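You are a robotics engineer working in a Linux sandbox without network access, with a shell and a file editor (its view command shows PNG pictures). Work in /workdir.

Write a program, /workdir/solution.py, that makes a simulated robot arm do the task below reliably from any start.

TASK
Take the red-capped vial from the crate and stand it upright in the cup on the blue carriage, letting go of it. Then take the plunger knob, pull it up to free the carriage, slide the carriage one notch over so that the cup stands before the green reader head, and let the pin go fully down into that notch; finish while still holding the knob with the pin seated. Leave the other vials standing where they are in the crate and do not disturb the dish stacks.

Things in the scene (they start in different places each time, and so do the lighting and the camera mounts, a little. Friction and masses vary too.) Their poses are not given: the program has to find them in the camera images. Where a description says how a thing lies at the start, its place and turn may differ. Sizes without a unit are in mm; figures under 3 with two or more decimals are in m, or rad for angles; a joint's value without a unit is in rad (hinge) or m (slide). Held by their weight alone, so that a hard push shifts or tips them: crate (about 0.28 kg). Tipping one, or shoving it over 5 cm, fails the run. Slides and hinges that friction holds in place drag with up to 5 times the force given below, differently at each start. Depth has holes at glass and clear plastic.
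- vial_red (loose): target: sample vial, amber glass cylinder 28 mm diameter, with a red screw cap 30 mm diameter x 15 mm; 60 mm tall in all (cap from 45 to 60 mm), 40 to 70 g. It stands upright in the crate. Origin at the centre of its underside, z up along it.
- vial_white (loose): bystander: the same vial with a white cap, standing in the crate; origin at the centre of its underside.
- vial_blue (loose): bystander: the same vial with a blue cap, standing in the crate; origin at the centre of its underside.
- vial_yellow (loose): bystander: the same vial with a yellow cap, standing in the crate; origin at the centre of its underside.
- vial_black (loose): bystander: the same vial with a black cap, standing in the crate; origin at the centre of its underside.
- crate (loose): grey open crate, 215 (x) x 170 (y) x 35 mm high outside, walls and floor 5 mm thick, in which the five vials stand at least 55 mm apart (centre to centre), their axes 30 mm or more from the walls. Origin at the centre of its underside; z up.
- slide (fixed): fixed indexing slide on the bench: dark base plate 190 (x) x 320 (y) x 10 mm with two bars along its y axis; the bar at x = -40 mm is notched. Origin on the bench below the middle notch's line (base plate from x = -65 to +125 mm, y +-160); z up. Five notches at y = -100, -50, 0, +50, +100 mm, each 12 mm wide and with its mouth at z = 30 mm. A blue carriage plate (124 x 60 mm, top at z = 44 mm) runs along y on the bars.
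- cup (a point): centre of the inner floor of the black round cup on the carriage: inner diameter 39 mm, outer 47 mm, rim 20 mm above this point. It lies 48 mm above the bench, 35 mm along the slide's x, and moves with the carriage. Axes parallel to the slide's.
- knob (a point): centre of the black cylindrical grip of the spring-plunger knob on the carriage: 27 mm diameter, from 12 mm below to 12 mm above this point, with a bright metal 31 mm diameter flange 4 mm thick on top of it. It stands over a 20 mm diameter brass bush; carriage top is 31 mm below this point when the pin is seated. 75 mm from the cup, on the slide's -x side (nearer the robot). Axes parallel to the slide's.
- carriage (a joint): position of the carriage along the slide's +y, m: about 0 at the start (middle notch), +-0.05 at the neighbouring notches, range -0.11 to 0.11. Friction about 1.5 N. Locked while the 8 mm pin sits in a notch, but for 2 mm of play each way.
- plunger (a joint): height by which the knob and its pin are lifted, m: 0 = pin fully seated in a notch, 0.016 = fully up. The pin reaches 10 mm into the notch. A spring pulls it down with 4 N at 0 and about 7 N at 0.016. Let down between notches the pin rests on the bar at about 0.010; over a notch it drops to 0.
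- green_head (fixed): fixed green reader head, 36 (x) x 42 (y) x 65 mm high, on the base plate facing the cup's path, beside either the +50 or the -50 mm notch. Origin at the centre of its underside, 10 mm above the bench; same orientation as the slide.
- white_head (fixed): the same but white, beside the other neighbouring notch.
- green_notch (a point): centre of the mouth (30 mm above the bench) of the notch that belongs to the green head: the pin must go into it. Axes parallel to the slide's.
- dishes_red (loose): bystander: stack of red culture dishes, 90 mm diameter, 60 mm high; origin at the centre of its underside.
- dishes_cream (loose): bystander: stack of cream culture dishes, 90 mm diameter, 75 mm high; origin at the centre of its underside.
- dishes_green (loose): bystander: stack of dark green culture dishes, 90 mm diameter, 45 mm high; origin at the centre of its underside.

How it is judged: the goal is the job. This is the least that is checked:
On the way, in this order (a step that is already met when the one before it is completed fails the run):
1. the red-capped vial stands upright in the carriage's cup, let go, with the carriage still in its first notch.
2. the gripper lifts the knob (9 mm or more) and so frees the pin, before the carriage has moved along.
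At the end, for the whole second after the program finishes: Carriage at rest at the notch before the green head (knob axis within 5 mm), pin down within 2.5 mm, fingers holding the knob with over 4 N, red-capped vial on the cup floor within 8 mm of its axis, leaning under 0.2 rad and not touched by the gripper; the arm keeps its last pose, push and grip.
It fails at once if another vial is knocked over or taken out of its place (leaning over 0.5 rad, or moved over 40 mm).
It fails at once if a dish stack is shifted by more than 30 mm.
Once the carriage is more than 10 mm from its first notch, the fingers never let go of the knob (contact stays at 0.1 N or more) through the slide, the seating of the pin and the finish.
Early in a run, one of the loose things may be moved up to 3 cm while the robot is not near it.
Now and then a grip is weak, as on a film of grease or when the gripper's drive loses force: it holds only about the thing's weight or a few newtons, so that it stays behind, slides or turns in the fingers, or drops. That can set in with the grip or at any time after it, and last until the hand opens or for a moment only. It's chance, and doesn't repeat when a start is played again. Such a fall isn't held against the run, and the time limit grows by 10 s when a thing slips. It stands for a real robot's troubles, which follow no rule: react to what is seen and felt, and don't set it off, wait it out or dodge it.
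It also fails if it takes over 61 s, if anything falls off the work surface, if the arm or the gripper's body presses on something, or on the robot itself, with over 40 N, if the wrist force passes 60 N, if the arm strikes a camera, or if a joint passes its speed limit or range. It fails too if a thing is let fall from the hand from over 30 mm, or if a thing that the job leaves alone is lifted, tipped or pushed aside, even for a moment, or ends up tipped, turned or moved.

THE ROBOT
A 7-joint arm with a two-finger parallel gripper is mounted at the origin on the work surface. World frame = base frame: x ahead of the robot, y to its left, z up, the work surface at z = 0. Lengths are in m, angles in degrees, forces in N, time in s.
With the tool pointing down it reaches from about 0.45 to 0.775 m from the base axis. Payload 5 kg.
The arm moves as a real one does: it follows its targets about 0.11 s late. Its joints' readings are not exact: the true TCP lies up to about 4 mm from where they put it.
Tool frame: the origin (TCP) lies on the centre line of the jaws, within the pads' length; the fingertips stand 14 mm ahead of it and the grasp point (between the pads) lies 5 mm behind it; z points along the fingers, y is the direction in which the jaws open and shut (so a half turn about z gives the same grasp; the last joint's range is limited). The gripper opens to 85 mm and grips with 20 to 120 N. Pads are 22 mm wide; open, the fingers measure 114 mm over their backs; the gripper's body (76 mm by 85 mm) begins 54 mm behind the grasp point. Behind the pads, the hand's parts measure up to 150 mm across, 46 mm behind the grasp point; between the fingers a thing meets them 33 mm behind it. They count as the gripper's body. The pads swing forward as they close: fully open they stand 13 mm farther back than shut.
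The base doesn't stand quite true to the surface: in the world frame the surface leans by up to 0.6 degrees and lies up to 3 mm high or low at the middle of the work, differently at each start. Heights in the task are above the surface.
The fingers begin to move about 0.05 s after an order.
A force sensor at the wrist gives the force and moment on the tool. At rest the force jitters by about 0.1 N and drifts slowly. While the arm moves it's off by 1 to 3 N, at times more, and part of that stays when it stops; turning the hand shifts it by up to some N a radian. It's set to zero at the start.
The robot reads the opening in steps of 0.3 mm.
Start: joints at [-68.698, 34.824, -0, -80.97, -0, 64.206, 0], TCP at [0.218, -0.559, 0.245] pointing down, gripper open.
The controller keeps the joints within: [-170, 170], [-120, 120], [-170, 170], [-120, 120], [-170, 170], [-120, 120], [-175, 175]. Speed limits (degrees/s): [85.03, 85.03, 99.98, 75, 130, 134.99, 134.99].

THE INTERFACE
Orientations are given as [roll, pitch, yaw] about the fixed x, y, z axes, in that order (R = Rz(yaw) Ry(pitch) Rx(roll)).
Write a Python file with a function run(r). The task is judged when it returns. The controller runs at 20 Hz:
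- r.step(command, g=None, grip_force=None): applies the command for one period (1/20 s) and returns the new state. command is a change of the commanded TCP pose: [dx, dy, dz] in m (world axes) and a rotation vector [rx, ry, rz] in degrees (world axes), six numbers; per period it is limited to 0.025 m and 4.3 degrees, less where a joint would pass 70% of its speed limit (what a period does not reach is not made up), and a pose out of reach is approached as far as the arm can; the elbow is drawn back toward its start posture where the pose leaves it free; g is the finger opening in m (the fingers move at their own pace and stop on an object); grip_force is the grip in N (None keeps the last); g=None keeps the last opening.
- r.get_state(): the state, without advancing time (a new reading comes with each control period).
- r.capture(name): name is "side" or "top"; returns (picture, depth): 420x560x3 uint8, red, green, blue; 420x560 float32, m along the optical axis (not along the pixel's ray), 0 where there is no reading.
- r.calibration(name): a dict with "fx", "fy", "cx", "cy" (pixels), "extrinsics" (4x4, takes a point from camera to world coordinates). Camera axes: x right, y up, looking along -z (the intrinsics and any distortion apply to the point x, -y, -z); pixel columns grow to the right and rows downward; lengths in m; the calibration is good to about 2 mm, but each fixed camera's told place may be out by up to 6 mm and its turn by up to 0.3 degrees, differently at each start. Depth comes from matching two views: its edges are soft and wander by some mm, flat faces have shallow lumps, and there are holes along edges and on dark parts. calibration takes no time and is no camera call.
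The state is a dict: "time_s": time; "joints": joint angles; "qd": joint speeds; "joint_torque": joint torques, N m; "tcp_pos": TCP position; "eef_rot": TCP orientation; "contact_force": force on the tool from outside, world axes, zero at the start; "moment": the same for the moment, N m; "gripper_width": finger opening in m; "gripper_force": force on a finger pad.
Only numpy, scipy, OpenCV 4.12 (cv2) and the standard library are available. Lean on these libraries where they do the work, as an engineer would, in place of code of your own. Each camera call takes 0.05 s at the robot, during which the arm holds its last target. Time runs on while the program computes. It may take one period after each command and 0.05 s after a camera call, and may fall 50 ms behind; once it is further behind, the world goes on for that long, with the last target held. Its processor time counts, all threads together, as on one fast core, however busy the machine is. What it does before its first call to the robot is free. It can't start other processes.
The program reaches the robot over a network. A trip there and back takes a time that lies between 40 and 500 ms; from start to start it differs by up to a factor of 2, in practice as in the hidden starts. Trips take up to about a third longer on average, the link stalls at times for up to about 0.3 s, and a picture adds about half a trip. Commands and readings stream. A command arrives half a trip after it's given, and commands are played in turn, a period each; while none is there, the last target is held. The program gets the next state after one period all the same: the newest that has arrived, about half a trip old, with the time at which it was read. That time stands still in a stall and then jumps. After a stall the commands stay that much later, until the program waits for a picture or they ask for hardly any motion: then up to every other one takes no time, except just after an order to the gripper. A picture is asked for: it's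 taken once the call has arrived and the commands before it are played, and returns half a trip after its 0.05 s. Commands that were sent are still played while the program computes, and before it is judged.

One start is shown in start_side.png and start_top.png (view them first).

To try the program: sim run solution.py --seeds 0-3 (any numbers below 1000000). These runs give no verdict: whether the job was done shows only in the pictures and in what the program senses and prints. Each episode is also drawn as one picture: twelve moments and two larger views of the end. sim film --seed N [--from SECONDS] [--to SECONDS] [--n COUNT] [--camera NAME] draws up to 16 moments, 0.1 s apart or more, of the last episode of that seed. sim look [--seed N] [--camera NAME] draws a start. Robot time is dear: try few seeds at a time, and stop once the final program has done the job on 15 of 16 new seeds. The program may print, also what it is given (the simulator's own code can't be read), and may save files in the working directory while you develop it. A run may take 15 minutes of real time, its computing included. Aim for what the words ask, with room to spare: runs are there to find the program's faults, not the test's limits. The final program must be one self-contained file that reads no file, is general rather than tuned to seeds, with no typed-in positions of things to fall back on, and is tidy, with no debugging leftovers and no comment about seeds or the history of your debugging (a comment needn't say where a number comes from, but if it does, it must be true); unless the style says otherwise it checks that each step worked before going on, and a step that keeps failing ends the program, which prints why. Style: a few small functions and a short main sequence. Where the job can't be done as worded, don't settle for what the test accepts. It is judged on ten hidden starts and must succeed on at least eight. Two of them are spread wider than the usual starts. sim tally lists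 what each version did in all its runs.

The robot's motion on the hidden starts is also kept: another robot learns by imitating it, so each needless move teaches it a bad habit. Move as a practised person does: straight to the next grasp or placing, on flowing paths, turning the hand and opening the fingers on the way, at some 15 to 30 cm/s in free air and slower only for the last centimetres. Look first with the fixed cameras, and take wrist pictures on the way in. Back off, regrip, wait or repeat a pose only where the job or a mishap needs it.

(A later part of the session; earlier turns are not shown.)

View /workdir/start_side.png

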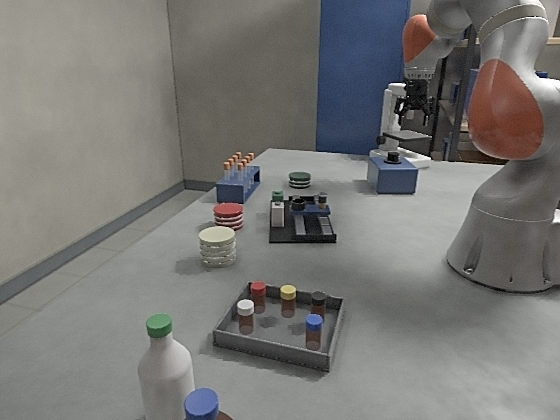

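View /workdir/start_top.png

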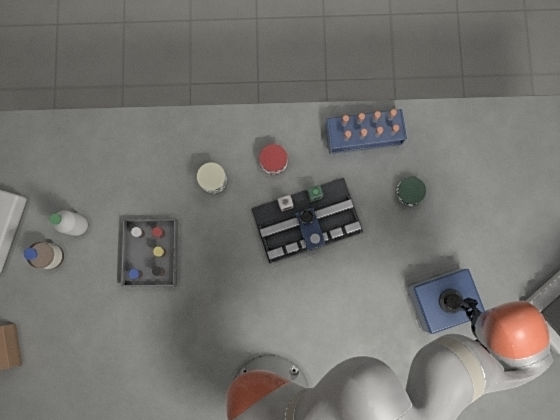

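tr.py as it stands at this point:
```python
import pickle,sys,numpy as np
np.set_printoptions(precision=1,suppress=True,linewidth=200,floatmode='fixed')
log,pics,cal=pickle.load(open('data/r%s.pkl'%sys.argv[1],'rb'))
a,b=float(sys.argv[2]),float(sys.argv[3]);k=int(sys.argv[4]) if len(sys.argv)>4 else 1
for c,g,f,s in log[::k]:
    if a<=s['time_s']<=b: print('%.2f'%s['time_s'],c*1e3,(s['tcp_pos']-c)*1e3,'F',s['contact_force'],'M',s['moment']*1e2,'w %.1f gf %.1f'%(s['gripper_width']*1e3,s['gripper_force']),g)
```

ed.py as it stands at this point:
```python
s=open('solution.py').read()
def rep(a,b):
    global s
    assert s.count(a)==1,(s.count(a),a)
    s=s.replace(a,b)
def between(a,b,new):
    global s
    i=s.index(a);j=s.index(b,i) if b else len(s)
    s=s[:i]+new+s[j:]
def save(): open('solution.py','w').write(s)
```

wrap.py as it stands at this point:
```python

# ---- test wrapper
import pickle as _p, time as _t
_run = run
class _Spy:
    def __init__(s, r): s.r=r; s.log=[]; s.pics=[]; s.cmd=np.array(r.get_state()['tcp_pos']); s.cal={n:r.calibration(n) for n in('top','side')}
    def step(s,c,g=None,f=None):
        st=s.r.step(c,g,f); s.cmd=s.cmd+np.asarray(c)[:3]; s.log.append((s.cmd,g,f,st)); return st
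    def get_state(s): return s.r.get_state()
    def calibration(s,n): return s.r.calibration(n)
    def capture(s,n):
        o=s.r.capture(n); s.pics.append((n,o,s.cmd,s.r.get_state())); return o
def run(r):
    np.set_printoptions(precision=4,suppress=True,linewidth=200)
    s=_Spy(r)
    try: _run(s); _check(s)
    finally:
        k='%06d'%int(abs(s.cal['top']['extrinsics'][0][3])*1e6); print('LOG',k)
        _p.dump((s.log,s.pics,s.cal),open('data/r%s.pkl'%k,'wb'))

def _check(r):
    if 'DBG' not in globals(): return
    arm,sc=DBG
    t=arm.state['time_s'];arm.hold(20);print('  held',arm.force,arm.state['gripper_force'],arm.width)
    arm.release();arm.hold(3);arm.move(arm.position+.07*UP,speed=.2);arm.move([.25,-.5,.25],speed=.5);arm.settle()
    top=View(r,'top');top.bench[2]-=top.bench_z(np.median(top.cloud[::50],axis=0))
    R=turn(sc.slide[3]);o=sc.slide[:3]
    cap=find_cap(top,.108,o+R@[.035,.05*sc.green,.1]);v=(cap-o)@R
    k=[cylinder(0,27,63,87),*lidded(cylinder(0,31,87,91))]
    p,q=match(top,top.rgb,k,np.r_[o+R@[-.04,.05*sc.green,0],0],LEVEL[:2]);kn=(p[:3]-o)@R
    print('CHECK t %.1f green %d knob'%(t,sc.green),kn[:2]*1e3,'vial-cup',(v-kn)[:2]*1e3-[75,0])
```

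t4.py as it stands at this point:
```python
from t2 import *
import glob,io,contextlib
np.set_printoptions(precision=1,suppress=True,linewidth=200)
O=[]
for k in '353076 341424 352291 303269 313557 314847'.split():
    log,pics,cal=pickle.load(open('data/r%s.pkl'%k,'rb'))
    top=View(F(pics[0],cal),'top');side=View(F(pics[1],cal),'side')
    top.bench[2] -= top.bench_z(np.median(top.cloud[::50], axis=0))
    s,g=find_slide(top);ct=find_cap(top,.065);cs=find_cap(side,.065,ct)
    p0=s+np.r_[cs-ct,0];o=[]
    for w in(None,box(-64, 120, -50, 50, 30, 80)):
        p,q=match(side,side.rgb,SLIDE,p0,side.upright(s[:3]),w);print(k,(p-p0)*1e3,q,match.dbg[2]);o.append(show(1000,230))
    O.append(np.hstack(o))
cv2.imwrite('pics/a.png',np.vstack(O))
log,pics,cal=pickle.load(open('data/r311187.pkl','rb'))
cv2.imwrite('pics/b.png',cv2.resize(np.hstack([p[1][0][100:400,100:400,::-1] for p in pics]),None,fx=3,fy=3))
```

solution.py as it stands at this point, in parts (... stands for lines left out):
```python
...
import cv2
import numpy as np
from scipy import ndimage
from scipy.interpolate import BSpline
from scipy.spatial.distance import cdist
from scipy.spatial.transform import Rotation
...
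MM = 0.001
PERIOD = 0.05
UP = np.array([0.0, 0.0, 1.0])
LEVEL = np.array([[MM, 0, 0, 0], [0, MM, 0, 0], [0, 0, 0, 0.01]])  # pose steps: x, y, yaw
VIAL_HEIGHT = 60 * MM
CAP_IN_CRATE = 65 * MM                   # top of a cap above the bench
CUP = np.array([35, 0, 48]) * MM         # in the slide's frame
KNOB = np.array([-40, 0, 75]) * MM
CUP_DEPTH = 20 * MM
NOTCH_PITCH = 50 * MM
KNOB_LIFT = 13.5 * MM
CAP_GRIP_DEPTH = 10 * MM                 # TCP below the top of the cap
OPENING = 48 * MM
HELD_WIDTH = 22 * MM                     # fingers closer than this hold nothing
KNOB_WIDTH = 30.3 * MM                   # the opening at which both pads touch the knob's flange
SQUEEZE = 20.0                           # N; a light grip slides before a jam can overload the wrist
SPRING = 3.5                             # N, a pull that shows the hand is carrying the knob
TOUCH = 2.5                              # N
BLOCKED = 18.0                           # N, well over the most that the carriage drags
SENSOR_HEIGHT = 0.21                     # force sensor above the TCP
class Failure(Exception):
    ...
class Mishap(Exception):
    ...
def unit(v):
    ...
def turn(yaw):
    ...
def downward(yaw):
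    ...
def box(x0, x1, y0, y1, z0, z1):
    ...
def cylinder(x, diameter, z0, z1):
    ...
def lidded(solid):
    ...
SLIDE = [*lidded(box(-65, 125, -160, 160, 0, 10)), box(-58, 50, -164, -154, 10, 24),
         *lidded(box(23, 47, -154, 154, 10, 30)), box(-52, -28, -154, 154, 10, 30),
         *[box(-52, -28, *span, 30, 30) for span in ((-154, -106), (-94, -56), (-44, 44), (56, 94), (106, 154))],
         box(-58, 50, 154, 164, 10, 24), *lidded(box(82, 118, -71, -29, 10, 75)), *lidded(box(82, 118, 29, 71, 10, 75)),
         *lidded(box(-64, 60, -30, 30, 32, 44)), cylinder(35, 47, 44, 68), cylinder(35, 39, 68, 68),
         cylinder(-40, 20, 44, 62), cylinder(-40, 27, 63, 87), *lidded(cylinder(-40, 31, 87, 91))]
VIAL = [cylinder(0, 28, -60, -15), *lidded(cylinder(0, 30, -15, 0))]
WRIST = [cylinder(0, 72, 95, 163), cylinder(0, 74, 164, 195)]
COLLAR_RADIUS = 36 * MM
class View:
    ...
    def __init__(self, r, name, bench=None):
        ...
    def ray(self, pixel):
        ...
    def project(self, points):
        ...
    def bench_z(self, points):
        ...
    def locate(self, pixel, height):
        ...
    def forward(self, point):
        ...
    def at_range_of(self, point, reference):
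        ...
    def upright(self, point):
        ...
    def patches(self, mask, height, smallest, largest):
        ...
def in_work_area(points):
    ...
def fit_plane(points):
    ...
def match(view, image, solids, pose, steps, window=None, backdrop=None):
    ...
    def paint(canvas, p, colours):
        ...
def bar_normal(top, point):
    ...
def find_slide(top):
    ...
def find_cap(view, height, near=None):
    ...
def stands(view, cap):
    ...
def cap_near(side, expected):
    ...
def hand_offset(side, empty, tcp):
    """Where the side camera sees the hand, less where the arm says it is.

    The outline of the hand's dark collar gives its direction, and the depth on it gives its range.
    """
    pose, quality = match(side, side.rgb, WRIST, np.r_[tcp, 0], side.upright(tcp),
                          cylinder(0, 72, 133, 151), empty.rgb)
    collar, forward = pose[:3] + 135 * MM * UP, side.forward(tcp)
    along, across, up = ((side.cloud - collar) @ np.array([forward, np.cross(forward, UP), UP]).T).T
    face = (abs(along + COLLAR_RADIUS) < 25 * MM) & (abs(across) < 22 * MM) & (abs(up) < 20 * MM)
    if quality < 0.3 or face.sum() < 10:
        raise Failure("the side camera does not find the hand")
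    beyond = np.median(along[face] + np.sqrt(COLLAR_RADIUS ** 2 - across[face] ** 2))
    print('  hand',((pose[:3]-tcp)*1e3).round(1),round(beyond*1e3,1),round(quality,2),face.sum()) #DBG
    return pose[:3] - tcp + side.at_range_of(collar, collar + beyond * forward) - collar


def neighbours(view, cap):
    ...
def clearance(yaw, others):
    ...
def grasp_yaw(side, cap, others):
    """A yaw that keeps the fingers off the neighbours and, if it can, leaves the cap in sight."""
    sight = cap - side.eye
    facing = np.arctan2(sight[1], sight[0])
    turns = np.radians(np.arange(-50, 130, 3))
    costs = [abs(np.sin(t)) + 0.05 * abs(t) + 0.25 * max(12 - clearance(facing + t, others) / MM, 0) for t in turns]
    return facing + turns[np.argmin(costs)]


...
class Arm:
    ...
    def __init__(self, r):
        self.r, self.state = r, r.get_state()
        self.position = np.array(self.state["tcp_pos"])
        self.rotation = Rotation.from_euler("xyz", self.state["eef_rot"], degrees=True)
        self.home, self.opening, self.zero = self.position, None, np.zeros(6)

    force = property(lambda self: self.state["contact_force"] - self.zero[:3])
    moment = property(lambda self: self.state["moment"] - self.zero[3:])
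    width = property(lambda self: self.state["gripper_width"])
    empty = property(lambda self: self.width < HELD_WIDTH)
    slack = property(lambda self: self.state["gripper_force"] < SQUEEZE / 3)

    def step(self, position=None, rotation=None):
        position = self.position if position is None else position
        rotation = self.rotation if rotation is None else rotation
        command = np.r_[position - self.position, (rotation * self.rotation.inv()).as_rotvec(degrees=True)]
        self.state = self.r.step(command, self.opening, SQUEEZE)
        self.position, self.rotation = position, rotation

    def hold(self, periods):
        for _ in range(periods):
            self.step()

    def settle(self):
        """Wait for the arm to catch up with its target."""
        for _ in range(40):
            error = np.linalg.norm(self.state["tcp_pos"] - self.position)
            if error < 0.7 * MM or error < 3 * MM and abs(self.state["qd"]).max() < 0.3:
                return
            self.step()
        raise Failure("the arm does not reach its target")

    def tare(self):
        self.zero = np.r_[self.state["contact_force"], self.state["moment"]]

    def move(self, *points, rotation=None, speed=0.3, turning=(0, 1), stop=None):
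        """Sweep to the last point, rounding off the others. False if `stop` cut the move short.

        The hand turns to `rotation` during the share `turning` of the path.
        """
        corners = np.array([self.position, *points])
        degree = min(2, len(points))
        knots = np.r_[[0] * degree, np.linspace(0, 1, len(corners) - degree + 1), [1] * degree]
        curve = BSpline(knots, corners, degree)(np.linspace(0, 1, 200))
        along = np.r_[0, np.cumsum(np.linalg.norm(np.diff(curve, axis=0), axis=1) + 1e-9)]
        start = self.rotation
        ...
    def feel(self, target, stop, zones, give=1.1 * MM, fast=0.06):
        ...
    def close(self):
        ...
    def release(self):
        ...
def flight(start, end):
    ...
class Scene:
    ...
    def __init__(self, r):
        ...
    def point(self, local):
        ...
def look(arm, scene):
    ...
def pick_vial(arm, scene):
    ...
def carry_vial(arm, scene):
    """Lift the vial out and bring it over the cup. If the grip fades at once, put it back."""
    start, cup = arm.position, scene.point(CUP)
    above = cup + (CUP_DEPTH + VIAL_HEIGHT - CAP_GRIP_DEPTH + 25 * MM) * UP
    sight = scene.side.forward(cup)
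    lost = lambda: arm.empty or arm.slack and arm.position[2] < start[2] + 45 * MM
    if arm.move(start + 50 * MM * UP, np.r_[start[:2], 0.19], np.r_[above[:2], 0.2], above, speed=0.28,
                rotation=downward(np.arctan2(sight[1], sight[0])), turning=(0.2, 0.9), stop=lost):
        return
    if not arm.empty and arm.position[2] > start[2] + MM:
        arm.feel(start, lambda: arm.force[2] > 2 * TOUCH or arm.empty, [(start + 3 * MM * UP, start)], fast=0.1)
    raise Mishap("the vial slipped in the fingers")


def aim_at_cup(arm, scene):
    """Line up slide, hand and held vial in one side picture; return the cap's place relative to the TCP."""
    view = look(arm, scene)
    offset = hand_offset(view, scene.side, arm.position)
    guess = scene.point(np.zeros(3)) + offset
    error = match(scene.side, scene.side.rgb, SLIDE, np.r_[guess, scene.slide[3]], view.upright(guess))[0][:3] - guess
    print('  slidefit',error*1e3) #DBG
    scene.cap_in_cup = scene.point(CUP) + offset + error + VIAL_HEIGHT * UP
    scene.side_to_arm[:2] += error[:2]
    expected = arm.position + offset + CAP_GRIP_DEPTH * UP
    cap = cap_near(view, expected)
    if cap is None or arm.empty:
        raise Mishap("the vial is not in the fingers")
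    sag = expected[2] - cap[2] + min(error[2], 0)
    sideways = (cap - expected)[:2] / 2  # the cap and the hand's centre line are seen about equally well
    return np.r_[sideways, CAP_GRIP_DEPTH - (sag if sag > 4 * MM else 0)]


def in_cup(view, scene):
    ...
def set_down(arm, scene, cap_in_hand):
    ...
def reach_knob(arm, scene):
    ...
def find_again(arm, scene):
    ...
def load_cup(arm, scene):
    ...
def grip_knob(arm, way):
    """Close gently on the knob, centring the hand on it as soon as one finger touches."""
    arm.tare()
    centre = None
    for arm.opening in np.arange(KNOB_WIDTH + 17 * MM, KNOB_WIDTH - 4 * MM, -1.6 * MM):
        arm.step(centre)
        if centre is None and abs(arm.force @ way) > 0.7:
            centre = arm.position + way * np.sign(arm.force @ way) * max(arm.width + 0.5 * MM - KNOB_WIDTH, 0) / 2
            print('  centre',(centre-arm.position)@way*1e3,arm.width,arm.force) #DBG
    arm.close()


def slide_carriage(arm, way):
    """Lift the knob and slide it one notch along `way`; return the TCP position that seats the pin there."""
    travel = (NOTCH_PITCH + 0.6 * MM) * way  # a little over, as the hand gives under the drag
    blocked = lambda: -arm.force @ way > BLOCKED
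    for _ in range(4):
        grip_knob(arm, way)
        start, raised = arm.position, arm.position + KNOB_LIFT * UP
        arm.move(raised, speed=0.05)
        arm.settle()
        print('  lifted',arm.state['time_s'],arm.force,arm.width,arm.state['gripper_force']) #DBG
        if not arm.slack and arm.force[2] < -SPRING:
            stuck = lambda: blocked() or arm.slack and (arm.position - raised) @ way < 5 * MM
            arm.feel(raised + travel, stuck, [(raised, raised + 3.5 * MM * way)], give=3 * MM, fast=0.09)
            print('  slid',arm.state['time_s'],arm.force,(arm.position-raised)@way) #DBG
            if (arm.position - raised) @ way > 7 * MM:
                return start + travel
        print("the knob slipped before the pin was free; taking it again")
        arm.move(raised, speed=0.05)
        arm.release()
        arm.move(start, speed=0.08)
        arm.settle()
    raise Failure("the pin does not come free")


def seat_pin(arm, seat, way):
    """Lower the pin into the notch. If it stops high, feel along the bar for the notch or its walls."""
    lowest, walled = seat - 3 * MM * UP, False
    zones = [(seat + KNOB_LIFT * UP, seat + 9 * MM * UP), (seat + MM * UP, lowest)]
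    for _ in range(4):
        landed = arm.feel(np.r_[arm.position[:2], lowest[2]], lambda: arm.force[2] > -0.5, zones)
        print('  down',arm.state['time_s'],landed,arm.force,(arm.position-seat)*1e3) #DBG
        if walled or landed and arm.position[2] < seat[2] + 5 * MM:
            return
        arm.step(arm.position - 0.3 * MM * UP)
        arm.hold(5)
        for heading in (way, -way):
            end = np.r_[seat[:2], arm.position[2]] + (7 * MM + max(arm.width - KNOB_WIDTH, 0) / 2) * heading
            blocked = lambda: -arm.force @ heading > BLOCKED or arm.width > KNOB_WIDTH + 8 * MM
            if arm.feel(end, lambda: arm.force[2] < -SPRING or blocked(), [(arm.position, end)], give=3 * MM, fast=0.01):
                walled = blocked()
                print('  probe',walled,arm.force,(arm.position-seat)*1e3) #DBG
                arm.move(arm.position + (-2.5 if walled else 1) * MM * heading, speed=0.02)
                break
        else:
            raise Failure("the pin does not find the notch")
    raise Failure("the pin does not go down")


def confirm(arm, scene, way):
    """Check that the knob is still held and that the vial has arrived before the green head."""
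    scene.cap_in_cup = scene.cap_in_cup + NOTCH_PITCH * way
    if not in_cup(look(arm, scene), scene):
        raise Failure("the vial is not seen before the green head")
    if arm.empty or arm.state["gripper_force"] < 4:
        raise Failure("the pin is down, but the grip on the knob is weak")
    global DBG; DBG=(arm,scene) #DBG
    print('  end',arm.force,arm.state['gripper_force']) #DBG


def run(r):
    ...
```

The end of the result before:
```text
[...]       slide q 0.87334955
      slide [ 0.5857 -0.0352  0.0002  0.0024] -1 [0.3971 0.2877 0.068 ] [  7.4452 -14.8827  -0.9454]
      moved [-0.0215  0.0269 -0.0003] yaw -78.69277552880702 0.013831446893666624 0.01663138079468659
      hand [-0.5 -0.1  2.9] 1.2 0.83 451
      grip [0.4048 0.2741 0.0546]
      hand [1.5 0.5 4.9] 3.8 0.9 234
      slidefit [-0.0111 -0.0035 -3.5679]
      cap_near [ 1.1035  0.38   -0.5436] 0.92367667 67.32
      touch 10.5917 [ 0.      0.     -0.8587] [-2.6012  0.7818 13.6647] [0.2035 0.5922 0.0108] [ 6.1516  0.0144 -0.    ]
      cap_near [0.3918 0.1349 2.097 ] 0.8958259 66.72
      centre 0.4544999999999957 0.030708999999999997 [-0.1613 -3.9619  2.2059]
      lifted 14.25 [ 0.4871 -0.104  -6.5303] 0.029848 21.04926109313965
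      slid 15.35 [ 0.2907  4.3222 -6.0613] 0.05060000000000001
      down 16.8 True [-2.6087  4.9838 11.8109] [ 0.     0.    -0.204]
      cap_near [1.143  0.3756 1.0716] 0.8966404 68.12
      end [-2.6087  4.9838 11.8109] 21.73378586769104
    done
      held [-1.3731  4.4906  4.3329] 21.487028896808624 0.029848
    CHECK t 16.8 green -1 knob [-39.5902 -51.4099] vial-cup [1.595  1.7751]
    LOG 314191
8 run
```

```bash
cd /workdir; python3 tr.py 350925 5.3 7.2; python3 - <<'E'
from ed import *
between("    def settle","    def move",'''    def settle(self):
        """Wait for the arm to reach its target, making up any motion that the controller cut short."""
        for _ in range(3):
            deadline = self.state["time_s"] + 1.2
            while self.state["time_s"] < deadline:
                if np.linalg.norm(self.state["tcp_pos"] - self.position) < (0.6 + 0.1 * np.linalg.norm(self.force)) * MM:
                    return
                self.step()
            position, rotation = self.position, self.rotation
            self.position, self.rotation = self.measured()
            self.move(position, rotation=rotation, speed=0.1)
        raise Failure("the arm does not reach its target")

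    def tare(self):
        self.state = self.r.get_state()
        self.zero = np.r_[self.state["contact_force"], self.state["moment"]]

''')
rep('''        self.position = np.array(self.state["tcp_pos"])
        self.rotation = Rotation.from_euler("xyz", self.state["eef_rot"], degrees=True)
''','''        self.position, self.rotation = self.measured()
''')
rep("    def step(self,",'''    def measured(self):
        return np.array(self.state["tcp_pos"]), Rotation.from_euler("xyz", self.state["eef_rot"], degrees=True)

    def step(self,''')
rep("np.arange(-50, 130, 3)","np.arange(-90, 90, 3)")
rep("    return facing + turns[np.argmin(costs)]","""    yaw = facing + turns[np.argmin(costs)]
    last_joint = np.arctan2(cap[1], cap[0]) - yaw
    return yaw if last_joint < np.radians(160) else yaw + np.pi""")
rep("scene.point(CUP) + offset + error + VIAL_HEIGHT * UP","scene.point(CUP) + offset + error * [1, 1, 0.5] + VIAL_HEIGHT * UP")
rep('''    if cap is None or arm.empty:
        raise Mishap("the vial is not in the fingers")
''','''    if arm.empty:
        raise Mishap("the vial slipped out of the fingers")
    if cap is None:
        return CAP_GRIP_DEPTH * UP
''')
rep("if centre is None and abs(arm.force @ way) > 0.7:",'if centre is None and arm.state["gripper_force"] > 0.2 and abs(arm.force @ way) > 0.6:')
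rep("[(start + 3 * MM * UP, start)], fast=0.1)","[(start + 3 * MM * UP, start)])")
between("def seat_pin","def confirm",'''def probe(arm, end):
    """Draw the pin along the bar toward `end`: "notch" if it drops in, "wall" if it is in already, else None."""
    heading, width = unit(end - arm.position), arm.width
    walled = lambda: -arm.force @ heading > BLOCKED or arm.width > width + 5 * MM
    if not arm.feel(end, lambda: arm.force[2] < -SPRING or walled(), [(arm.position, end)], give=3 * MM, fast=0.01):
        return None
    found = "wall" if walled() else "notch"
    print('  probe',found,arm.force,arm.position) #DBG
    arm.move(arm.position + (-2.5 if found == "wall" else 1) * MM * heading, speed=0.02)
    return found


def seat_pin(arm, seat, way):
    """Lower the pin into the notch. If the hand stops high, feel along the bar for the notch or its walls."""
    lowest, found = seat - 3 * MM * UP, None
    zones = [(seat + KNOB_LIFT * UP, seat + 9 * MM * UP), (seat + MM * UP, lowest)]
    for _ in range(4):
        landed = arm.feel(np.r_[arm.position[:2], lowest[2]], lambda: arm.force[2] > -0.5, zones)
        print('  down',arm.state['time_s'],landed,arm.force,(arm.position-seat)*1e3) #DBG
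        if found == "wall" or landed and arm.position[2] < seat[2] + 5 * MM:
            return
        print("the pin is not felt to seat; feeling for the notch")
        arm.step(arm.position - 0.3 * MM * UP)
        arm.hold(5)
        over, reach = np.r_[seat[:2], arm.position[2]], 7 * MM + max(arm.width - KNOB_WIDTH, 0) / 2
        found = probe(arm, over + reach * way) or probe(arm, over - reach * way)
        if not found:
            raise Failure("the pin does not find the notch")
    raise Failure("the pin does not go down")


''')
save()
E
sed -i 's/arm.move(\[.25,-.5,.25\],speed=.5)/arm.move([.25,-.5,.25],speed=.4)/' wrap.py
cat > inj.py <<'E'

_aim,_slide,_pick,_seat,_grip=aim_at_cup,slide_carriage,pick_vial,seat_pin,grip_knob
_n={'pick':0,'grip':0}
def aim_at_cup(arm,scene):
    h=_aim(arm,scene); scene.side_to_arm[:2]+=np.array(RIM)*MM; return h
def slide_carriage(arm,way):
    global NOTCH_PITCH
    NOTCH_PITCH+=MISS*MM; s=_slide(arm,way); NOTCH_PITCH-=MISS*MM; return s-LIE*MM*UP
def grip_knob(arm,way):
    global KNOB_LIFT
    _n['grip']+=1; KNOB_LIFT=(7 if LOW and _n['grip']==1 else 13.5)*MM; _grip(arm,way)
def pick_vial(arm,scene):
    _n['pick']+=1
    if _n['pick']==1:
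        d=np.array(MOVE)*MM; scene.cap=scene.cap+np.r_[d,0]; scene.others=scene.others-d
    _pick(arm,scene)
E
mk(){ (cat solution.py inj.py; echo "RIM,MISS,LIE,LOW,MOVE=$2"; cat wrap.py) > $1; }
mk i1.py "(0,8),4.5,0,0,(21,21)"; mk i2.py "(0,-8),-4.5,0,1,(0,-30)"; mk i3.py "(7,0),0,12,0,(70,30)"
for i in 1 2 3; do sim run i$i.py --seeds $((24+i)) | grep -v -e printed -e cap_near -e slide\ ; done
```

```text
5.34 [574.7 185.7  56.1] [-0.0 -0.0 -1.8] F [0.3 0.1 0.1] M [ 1.7 -3.8 -0.8] w 29.3 gf 21.4 0.0
5.39 [574.7 185.7  58.7] [-0.0 -0.1 -4.1] F [ 0.0  0.3 -0.9] M [-0.0  0.0 -0.1] w 29.3 gf 21.4 0.0
5.44 [574.7 185.7  62.7] [-0.1 -0.0 -7.3] F [ 0.0  0.6 -0.9] M [ 0.5 -1.1 -0.0] w 29.6 gf 7.1 0.0
5.49 [574.7 185.7  68.4] [ -0.2  -0.1 -11.3] F [-0.1  0.8 -0.9] M [-0.7  1.2 -0.1] w 29.8 gf 2.2 0.0
5.54 [574.7 185.7  67.6] [-0.1 -0.0 -7.5] F [-0.4  0.6 -1.6] M [-0.2 -1.1 -0.9] w 29.8 gf 2.1 0.0
5.59 [574.7 185.7  66.1] [-0.1 -0.0 -1.9] F [-0.1 -0.1  2.0] M [-1.1  0.8 -0.2] w 29.8 gf 2.1 0.0
5.64 [574.7 185.7  63.9] [0.1 0.0 2.7] F [0.4 0.5 1.9] M [-0.2  0.3 -0.1] w 29.8 gf 2.0 0.0
5.69 [574.7 185.7  61.2] [0.2 0.1 5.4] F [0.2 0.1 1.5] M [-0.6 -0.6 -0.0] w 29.8 gf 2.0 0.0
5.74 [574.7 185.7  59.5] [0.1 0.0 5.8] F [0.5 0.2 0.7] M [-0.3 -1.9  0.0] w 29.8 gf 2.0 0.0
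5.79 [574.7 185.7  58.3] [ 0.1 -0.0  4.8] F [ 0.9 -0.5 -0.2] M [ 1.9 -2.8 -0.3] w 29.8 gf 2.1 0.0
5.84 [574.7 185.7  57.6] [0.0 0.0 3.5] F [ 0.6 -0.5 -0.3] M [ 1.1 -2.3  0.0] w 29.8 gf 2.1 0.0
5.89 [574.7 185.7  57.1] [-0.1  0.0  2.3] F [ 0.5 -0.3 -0.6] M [ 1.1 -2.2 -0.9] w 29.8 gf 2.2 0.0
5.94 [574.7 185.7  56.8] [-0.1 -0.0  1.6] F [-0.0  0.2 -0.1] M [ 1.1 -3.1  0.0] w 29.8 gf 2.2 0.0
5.99 [574.7 185.7  56.4] [0.0 0.0 1.2] F [ 0.0 -0.1 -0.1] M [ 2.0 -2.5 -0.3] w 29.8 gf 2.2 0.0
6.04 [574.7 185.7  56.1] [-0.0  0.0  1.0] F [-0.2 -0.3  0.2] M [ 1.0 -1.7 -0.4] w 29.8 gf 2.2 0.0
6.09 [574.7 185.7  56.0] [-0.0  0.0  0.7] F [0.0 0.2 0.2] M [ 0.6 -2.0  0.2] w 29.8 gf 2.3 0.0
6.14 [574.7 185.7  55.7] [-0.0  0.0  0.7] F [0.0 0.1 0.2] M [ 1.0 -3.1  0.4] w 29.8 gf 2.3 0.0
6.19 [574.7 185.7  55.3] [ 0.0 -0.0  0.9] F [-0.1  0.2  0.3] M [ 0.8 -1.4 -0.7] w 29.8 gf 2.1 0.0
6.24 [574.7 185.7  55.1] [0.0 0.0 0.8] F [-0.2 -0.0  0.4] M [ 1.2 -2.1  0.2] w 29.8 gf 2.1 0.0
6.29 [574.7 185.7  54.8] [ 0.0 -0.0  0.8] F [-0.1 -0.1  0.2] M [ 1.3 -2.0  0.1] w 29.8 gf 2.1 0.0
6.34 [574.7 185.7  54.5] [ 0.0 -0.0  0.8] F [-0.1 -0.0  0.3] M [ 1.6 -2.8  0.3] w 29.8 gf 2.1 0.0
6.39 [574.7 185.7  54.2] [0.0 0.0 0.8] F [-0.1  0.2  0.2] M [ 0.4 -2.2 -0.4] w 29.8 gf 2.1 0.0
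6.44 [574.7 185.7  54.2] [0.0 0.0 0.6] F [-0.0 -0.0  0.3] M [ 1.2 -1.9 -0.1] w 29.8 gf 2.1 0.0
6.49 [574.7 185.7  54.2] [-0.0  0.0  0.3] F [ 0.0 -0.1  0.2] M [ 1.2 -2.1 -0.1] w 29.8 gf 2.1 0.0
6.54 [574.7 185.7  54.2] [-0.0 -0.0  0.1] F [ 0.2 -0.0  0.1] M [ 1.3 -2.6  0.4] w 29.8 gf 2.1 0.048
6.59 [574.7 185.7  54.2] [0.0 0.0 0.0] F [ 0.2  0.1 -0.1] M [ 1.0 -1.9 -0.1] w 30.1 gf 0.5 0.048
6.64 [574.7 185.7  54.2] [-0.0 -0.0  0.0] F [-0.1 -0.1  0.0] M [ 0.6 -0.3 -0.3] w 37.0 gf 0.0 0.048
6.69 [574.7 185.7  54.3] [-0.0 -0.0 -0.1] F [-0.0 -0.1  0.2] M [ 0.5 -1.0  0.3] w 44.5 gf 0.0 0.048
6.74 [574.7 185.7  54.9] [-0.0 -0.0 -0.7] F [-0.2 -0.0 -0.1] M [-0.1 -0.4 -0.2] w 47.9 gf 0.0 0.048
6.79 [574.7 185.7  56.4] [-0.0 -0.1 -2.1] F [-0.1 -0.2 -0.2] M [ 0.3 -0.7  0.2] w 47.9 gf 0.0 0.048
6.84 [574.7 185.7  59.2] [-0.1 -0.0 -4.6] F [-0.1  0.0 -0.7] M [ 0.5 -0.2  0.2] w 47.9 gf 0.0 0.048
6.89 [574.7 185.7  63.4] [-0.1 -0.0 -7.8] F [ 0.2  0.3 -1.2] M [ 0.3 -0.6 -0.5] w 47.9 gf 0.0 0.048
6.94 [574.7 185.7  69.0] [ -0.1  -0.0 -11.4] F [-0.0  0.3 -1.5] M [ 0.3 -0.2  0.3] w 47.9 gf 0.0 0.048
6.99 [574.7 185.7  75.6] [ -0.1  -0.1 -15.0] F [-0.0  0.5 -2.0] M [-0.7 -0.3 -0.2] w 47.9 gf 0.0 0.048
7.04 [574.7 185.7  83.1] [ -0.2  -0.1 -18.0] F [ 0.6  0.5 -1.5] M [-0.1 -0.4 -0.0] w 47.9 gf 0.0 0.048
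7.09 [574.7 185.7  90.8] [ -0.1  -0.1 -19.9] F [-0.7  0.1 -2.0] M [ 0.0 -0.2 -0.7] w 47.9 gf 0.0 0.048
7.14 [574.7 185.7  98.5] [ -0.1  -0.0 -20.9] F [ 0.4  0.8 -1.8] M [-0.2 -0.7 -0.8] w 47.9 gf 0.0 0.048
7.19 [574.7 185.7 106.2] [ -0.0   0.0 -21.2] F [ 0.6  0.9 -0.1] M [-0.6 -0.2 -0.6] w 47.9 gf 0.0 0.048
seed 25: ran (25.68 s, 0.29 s of it while the program computed)
  peaks (forces smoothed over 0.04 s; joint_speed as a share of its limit): {'wrist_N': 25.56, 'joint_speed': 0.51}
      moved [-20.9437 -21.0609  -0.002 ] yaw -111.23390796200044 0.011894917774976248 0.011190994437679843
      hand [-2.5 -0.5  1. ] -9.5 0.77 428
      grip [0.4085 0.2358 0.0558]
      hand [-1.9 -0.5  1.1] -9.9 0.92 168
      slidefit [-2.6042 -0.5673 -0.7929]
      touch 10.275 [ 0.      0.     19.9204] [-0.5992 -1.4847 11.5519] [-0.3107  0.179   0.0106] [-2.007   6.5161  0.    ]
    the vial met the cup's rim; shifting it
      touch 13.0167 [0.    0.    0.143] [-1.9905  1.0901 17.4292] [ 0.2028  0.5763 -0.0034] [-3.3736 -4.6251  0.    ]
      centre 4.041999999999996 0.037884 [-1.2214 -6.3881  3.2418]
      lifted 16.7583 [ 2.2309  2.859  -6.379 ] 0.029848 20.7563978433609
      slid 17.95 [-0.0275  6.2483 -7.3704] 0.05510000000000002
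      down 18.9583 True [-1.0979 12.1676 -2.0033] [0.     0.     7.7511]
    the pin is not felt to seat; feeling for the notch
      probe notch [ 0.1801 10.5828 -6.8204] [ 0.4967 -0.2825  0.0836]
      down 20.1583 True [-3.6369 15.3082 16.5246] [-0.0088 -0.1197  0.4803]
      end [-3.6369 15.3082 16.5246] 21.98533594608307
    done
      held [-2.6389 14.6701  9.0392] 21.703561395406723 0.029848
    CHECK t 20.2 green -1 knob [-38.6302 -52.5793] vial-cup [0.1449 3.8274]
    LOG 324533
seed 25 drawn, picture: /workdir/pics/film_44_25.png
1 run
seed 26: ran (28.82 s, 0.11 s of it while the program computed)
  peaks (forces smoothed over 0.04 s; joint_speed as a share of its limit): {'wrist_N': 43.98, 'joint_speed': 0.52}
      moved [-0.0845 30.071  -0.0012] yaw -37.86491786659681 0.013161250055864042 0.02555746813658523
      hand [ 3.1  1.1 -1. ] -3.6 0.85 321
      grip [0.5186 0.2514 0.051 ]
      hand [ 4.4  1.2 -2.3] -4.4 0.89 140
      slidefit [2.5644 0.6438 1.3591]
      touch 9.2 [ 0.      0.     20.3061] [-2.6631  1.6251 14.8132] [ 0.1781  0.6795 -0.0211] [  0.8703 -16.498    0.    ]
    the vial met the cup's rim; shifting it
      touch 11.7167 [0.     0.     0.3592] [-3.2289  1.1971 20.8382] [0.1547 0.8104 0.0024] [ 1.3946 -7.5115  0.    ]
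      centre 2.0330000000000035 0.033866 [-0.3523  2.1032  1.1233]
      lifted 15.3833 [ 0.9994 -1.123  -5.3566] 0.029848 20.592327117919922
      slid 15.9333 [  5.5157 -37.5987  -9.0972] 0.0047276967465777
    the knob slipped before the pin was free; taking it again
      centre 0.4544999999999891 0.030708999999999997 [-0.2318  2.9013  1.9345]
      lifted 18.3333 [ 0.9799  0.7345 -6.4658] 0.029848 21.03107839822769
      slid 19.3833 [ 2.0818 -1.752  -7.1851] 0.0461
      down 20.3333 True [ 0.1093 -0.6019  7.7923] [ 0.     -0.      9.6607]
    the pin is not felt to seat; feeling for the notch
      probe notch [ 2.3543 -1.6372 -5.971 ] [ 0.4728 -0.0276  0.0809]
      down 21.5833 True [ 0.0941  9.2315 -2.2496] [-0.266   2.1119  7.4201]
    the pin is not felt to seat; feeling for the notch
      probe notch [ 1.2748  6.4931 -5.5633] [ 0.4726 -0.0262  0.0787]
      down 22.8833 True [-0.9409 -1.2885 13.2152] [-0.4424  3.5131 -0.1203]
      end [-0.9409 -1.2885 13.2152] 21.73624724149704
    done
      held [ 0.499  -1.3998  3.86  ] 21.44486904144287 0.029848
    CHECK t 22.9 green 1 knob [-38.8778  48.4533] vial-cup [ 0.6864 -3.4556]
    LOG 342753
seed 26 drawn, picture: /workdir/pics/film_45_26.png
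1 run
seed 27: ran (34.89 s, 0.24 s of it while the program computed)
  peaks (forces smoothed over 0.04 s; joint_speed as a share of its limit): {'wrist_N': 33.38, 'joint_speed': 0.51}
    the red cap is not where it was; looking again
      moved [ 0.0935 -0.1739  0.0013] yaw -48.03386085066607 0.012216519326628754 0.019147520286892247
      hand [-3.5 -1.6 -3.7] -2.7 0.87 388
      grip [0.5622 0.2671 0.057 ]
      hand [-5.1 -1.3 -2.3] 2.1 0.72 151
      slidefit [-0.993  -0.2137 -2.351 ]
      touch 19.5333 [ 0.      0.     19.8572] [-1.4066  0.0079  6.2885] [-0.0001  0.2948  0.0037] [11.269 -0.339  0.   ]
    the vial met the cup's rim; shifting it
      touch 22.4583 [ 0.      0.     -0.2197] [-2.2562 -0.0274 17.3042] [0.019  0.5715 0.0055] [ 0.875   1.5108 -0.    ]
      centre -0.8850000000000012 0.03157 [0.7356 4.4268 2.1659]
      lifted 26.1583 [-0.3748 -4.0822 -6.8854] 0.029848 20.961734354496002
      slid 27.2583 [ 0.6819  2.8349 -7.2231] 0.050600000000000006
      down 28.1083 True [-1.3437  3.8646  9.1897] [ 0.      0.     11.9925]
    the pin is not felt to seat; feeling for the notch
      probe wall [ 0.2957 26.4218 15.555 ] [ 0.4662 -0.2779  0.0736]
      down 29.3083 True [-2.589  -3.425   6.9619] [ 0.1474  1.3761 11.8674]
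      end [-2.589  -3.425   6.9619] 21.46877110004425
    done
      held [-1.7903 -3.7612  3.5178] 21.357236802577972 0.029848
    CHECK t 29.3 green -1 knob [-40.9063 -51.1637] vial-cup [ 5.2987 -0.2355]
    LOG 302768
seed 27 drawn, picture: /workdir/pics/film_46_27.png
1 run
```

```bash
cd /workdir; python3 - <<'E'
from ed import *
between("def slide_carriage","def probe",'''def slide_carriage(arm, way):
    """Lift the knob and slide it one notch along `way`; return the TCP position that seats the pin there."""
    travel = (NOTCH_PITCH + 0.6 * MM) * way  # a little over, as the hand gives under the drag
    for _ in range(4):
        grip_knob(arm, way)
        start, raised = arm.position, arm.position + KNOB_LIFT * UP
        arm.move(raised, speed=0.05)
        arm.settle()
        print('  lifted',arm.state['time_s'],arm.force,arm.width,arm.state['gripper_force']) #DBG
        moved = lambda: (arm.state["tcp_pos"] - raised) @ way - max(arm.width - KNOB_WIDTH, 0) / 2
        weak = lambda: arm.slack or arm.width > KNOB_WIDTH + 5 * MM
        stuck = lambda: -arm.force @ way > BLOCKED or weak() and moved() < 3.5 * MM
        if not weak() and arm.force[2] < -SPRING:
            arm.feel(raised + travel, stuck, [(raised, raised + 3.5 * MM * way)], give=2.4 * MM, fast=0.1)
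            print('  slid',arm.state['time_s'],arm.force,(arm.position-raised)@way) #DBG
            if moved() > 6 * MM:
                return start + travel
        print("the knob slipped before the pin was free; taking it again")
        arm.move(raised, speed=0.05)
        arm.release()
        arm.move(start, speed=0.08)
        arm.settle()
    raise Failure("the pin does not come free")


''')
rep("give=3 * MM, fast=0.01","give=2.4 * MM, fast=0.01")
rep('''    for _ in range(4):
        landed = arm.feel(np.r_[arm.position[:2], lowest[2]], lambda: arm.force[2] > -0.5, zones)''','''    deep = lambda: arm.position[2] < seat[2] + 5 * MM
    for _ in range(4):
        landed = arm.feel(np.r_[arm.position[:2], lowest[2]], lambda: arm.force[2] > (TOUCH if deep() else -0.5), zones)''')
rep('landed and arm.position[2] < seat[2] + 5 * MM:','landed and deep():')
rep("if quality < 0.3 or face.sum() < 10:","if face.sum() < 10 or np.linalg.norm(pose[:3] - tcp) > 25 * MM:")
save()
E
mkdir -p sv; (cat solution.py; cat <<'E'
import pickle
def run(r):
    p=[r.capture('top'),r.capture('side')];cal={n:r.calibration(n) for n in('top','side')}
    pickle.dump((p,cal),open('sv/%06d.pkl'%int(abs(cal['top']['extrinsics'][0][3])*1e6),'wb'))
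E
) > sv.py; sim run sv.py --seeds 100-139 | tail -1
cat > t7.py <<'E'
from solution import *
import pickle,glob,io,contextlib
np.set_printoptions(precision=0,suppress=True)
class R:
    def __init__(s,p,cal): s.p=dict(top=p[0],side=p[1]);s.cal=cal
    def capture(s,n): return s.p[n]
    def calibration(s,n): return s.cal[n]
O=[];T=[]
for f in sorted(glob.glob('sv/*.pkl')):
    p,cal=pickle.load(open(f,'rb'));b=io.StringIO()
    O.append(p[1][0][200:380,130:370,::-1])
    try:
        with contextlib.redirect_stdout(b): s=Scene(R(p,cal))
        y=grasp_yaw(s.side,s.cap,s.others);ns=neighbours(s.side,s.cap)
        print(f,b.getvalue().split()[2][:4],s.slide[:2]*1e3,round(np.degrees(s.slide[3])),s.green,s.cap[:2]*1e3,s.top_to_side*1e3,len(s.others),len(ns),'yaw %.0f clr %.0f %.0f'%(np.degrees(y),clearance(y,s.others)*1e3,clearance(y,ns)*1e3),cdist(ns,s.others).min(1,initial=1)*1e3)
    except Failure as e: print(f,'FAIL',e)
cv2.imwrite('pics/a.png',np.vstack([np.hstack(O[i:i+8]) for i in range(0,40,8)]))
E
python3 t7.py
```

View /workdir/pics/a.png

```text
40 run
sv/296515.pkl 0.83 [556. -26.] -17 1 [506. 316.] [-6. -7.  3.] 4 4 yaw -51 clr 13 17 [5. 8. 5. 5.]
sv/299542.pkl 0.90 [ 514. -160.] -1 1 [471. 338.] [0. 8. 2.] 4 4 yaw -71 clr 36 32 [9. 1. 8. 5.]
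sv/301139.pkl 0.83 [ 517. -117.] 0 1 [533. 282.] [19. -4. 10.] 3 3 yaw -68 clr 16 18 [ 8.  2. 11.]
sv/301399.pkl 0.87 [582. -99.] 3 -1 [351. 385.] [-3.  7.  4.] 4 4 yaw -86 clr 11 13 [4. 2. 5. 3.]
sv/302040.pkl 0.82 [ 536. -109.] 4 1 [480. 195.] [ 6. -5.  4.] 2 2 yaw -76 clr 28 24 [7. 4.]
sv/305051.pkl 0.82 [ 556. -142.] -10 1 [453. 255.] [ 8. -6.  2.] 4 4 yaw -53 clr 13 8 [5. 1. 3. 4.]
sv/305902.pkl 0.86 [ 469. -136.] -11 -1 [649. 168.] [-2. 10.  5.] 3 3 yaw -65 clr 22 19 [3. 2. 5.]
sv/306930.pkl 0.85 [515. -97.] 13 1 [585. 255.] [-7.  6.  4.] 3 3 yaw -66 clr 32 30 [3. 2. 7.]
sv/309389.pkl 0.87 [560. -61.] 17 1 [634. 245.] [-3. 13. -0.] 4 4 yaw -61 clr 12 8 [5. 2. 7. 6.]
sv/311143.pkl 0.81 [ 418. -180.] 11 -1 [519. 330.] [ 1. -4.  1.] 4 4 yaw -43 clr 13 16 [5. 3. 6. 3.]
sv/311319.pkl 0.89 [ 578. -179.] -6 1 [606. 199.] [-0. 14. -1.] 2 2 yaw -50 clr 12 16 [5. 8.]
sv/312353.pkl 0.87 [ 455. -155.] 8 -1 [523. 365.] [-5. 21.  4.] 2 2 yaw -51 clr 12 14 [2. 1.]
sv/312470.pkl 0.83 [ 573. -207.] -7 -1 [395. 349.] [-5. -9.  1.] 2 2 yaw -56 clr 13 12 [3. 4.]
sv/312541.pkl 0.84 [ 533. -178.] -12 1 [349. 302.] [ 2.  5. -1.] 2 2 yaw -66 clr 13 6 [4. 8.]
sv/313299.pkl 0.80 [555. -46.] 14 1 [473. 306.] [-7. -1.  7.] 3 4 yaw -84 clr 13 8 [ 5.  2.  4. 73.]
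sv/314618.pkl 0.80 [500. -67.] -10 -1 [603. 222.] [ 3. -8. -1.] 3 3 yaw -66 clr 19 15 [ 3.  4. 13.]
sv/314757.pkl 0.87 [ 548. -117.] -3 1 [534. 435.] [-1. -7.  3.] 4 4 yaw -48 clr 12 6 [7. 4. 2. 6.]
sv/315775.pkl 0.79 [ 512. -248.] 12 1 [434. 437.] [ -4. -10.  -6.] 4 4 yaw -72 clr 25 22 [ 2.  7. 14.  5.]
sv/315852.pkl 0.84 [ 490. -157.] -5 -1 [445. 334.] [4. 9. 3.] 2 2 yaw -75 clr 21 18 [8. 3.]
sv/317029.pkl 0.85 [ 530. -267.] 2 -1 [472. 412.] [ 8. 10.  1.] 4 4 yaw -72 clr 20 21 [ 7.  1. 10.  4.]
sv/317330.pkl 0.81 [ 544. -172.] 0 -1 [354. 396.] [-14. -10.   5.] 2 2 yaw -81 clr 28 31 [7. 4.]
sv/318297.pkl 0.83 [ 412. -255.] 4 -1 [368. 344.] [-4. -5.  3.] 3 3 yaw -81 clr 33 33 [6. 1. 8.]
sv/319952.pkl 0.83 [ 430. -188.] 2 -1 [537. 381.] [-10.  -7.   1.] 4 4 yaw -106 clr 14 21 [6. 8. 2. 8.]
sv/321112.pkl 0.76 [ 483. -153.] 17 1 [358. 247.] [-1. 13.  8.] 2 3 yaw -82 clr 17 10 [ 1.  7. 80.]
sv/322919.pkl 0.84 [ 562. -182.] 15 -1 [460. 201.] [-3.  2. -2.] 4 4 yaw -73 clr 13 18 [6. 1. 5. 8.]
sv/325198.pkl 0.81 [ 428. -228.] 14 -1 [442. 247.] [0. 2. 6.] 4 4 yaw -54 clr 12 7 [2. 4. 2. 7.]
sv/328266.pkl 0.85 [ 549. -173.] -11 -1 [617. 287.] [ -3. -15.   0.] 2 2 yaw -61 clr 12 16 [ 5. 10.]
sv/329914.pkl 0.75 [ 567. -176.] -5 -1 [573. 203.] [-1. -4. -3.] 2 2 yaw -68 clr 16 11 [5. 8.]
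sv/331081.pkl 0.81 [ 542. -252.] 7 1 [596. 169.] [ 5. 11.  1.] 2 2 yaw -44 clr 12 11 [5. 6.]
sv/335245.pkl 0.89 [ 580. -123.] 5 1 [327. 337.] [ 1.  8. -5.] 3 3 yaw -35 clr 12 11 [4. 2. 9.]
sv/336783.pkl 0.89 [ 555. -117.] 15 -1 [391. 307.] [ 2. -4.  5.] 4 4 yaw -80 clr 28 20 [8. 5. 6. 6.]
sv/336833.pkl 0.84 [ 554. -143.] -12 1 [494. 282.] [-1. -1. -5.] 4 4 yaw -96 clr 12 12 [8. 9. 5. 2.]
sv/337086.pkl 0.88 [ 540. -159.] 10 1 [439. 284.] [ 2.  3. -4.] 2 2 yaw -76 clr 40 41 [4. 3.]
sv/340066.pkl 0.88 [ 524. -222.] -16 1 [554. 218.] [ 2. 12. -1.] 4 4 yaw -70 clr 16 12 [2. 7. 2. 5.]
sv/343763.pkl 0.81 [ 460. -275.] 5 1 [481. 312.] [ 1. 12.  7.] 2 3 yaw -74 clr 12 7 [ 7.  8. 82.]
sv/345072.pkl 0.88 [ 505. -147.] -13 1 [615. 365.] [4. 1. 2.] 3 3 yaw -56 clr 12 10 [4. 2. 3.]
sv/346836.pkl 0.88 [580. -66.] -4 -1 [456. 242.] [-6. -1. -4.] 3 3 yaw -75 clr 11 6 [4. 5. 8.]
sv/350373.pkl 0.90 [591. -81.] -3 1 [429. 379.] [ 3. -3. -7.] 4 4 yaw -76 clr 15 15 [ 7. 10.  2.  1.]
sv/352648.pkl 0.80 [ 581. -124.] -15 -1 [533. 172.] [-6.  6.  1.] 4 4 yaw -68 clr 12 6 [5. 7. 2. 9.]
sv/362338.pkl 0.83 [ 466. -196.] 8 1 [464. 287.] [-20.   3.  -3.] 2 2 yaw -37 clr 13 13 [8. 2.]
```

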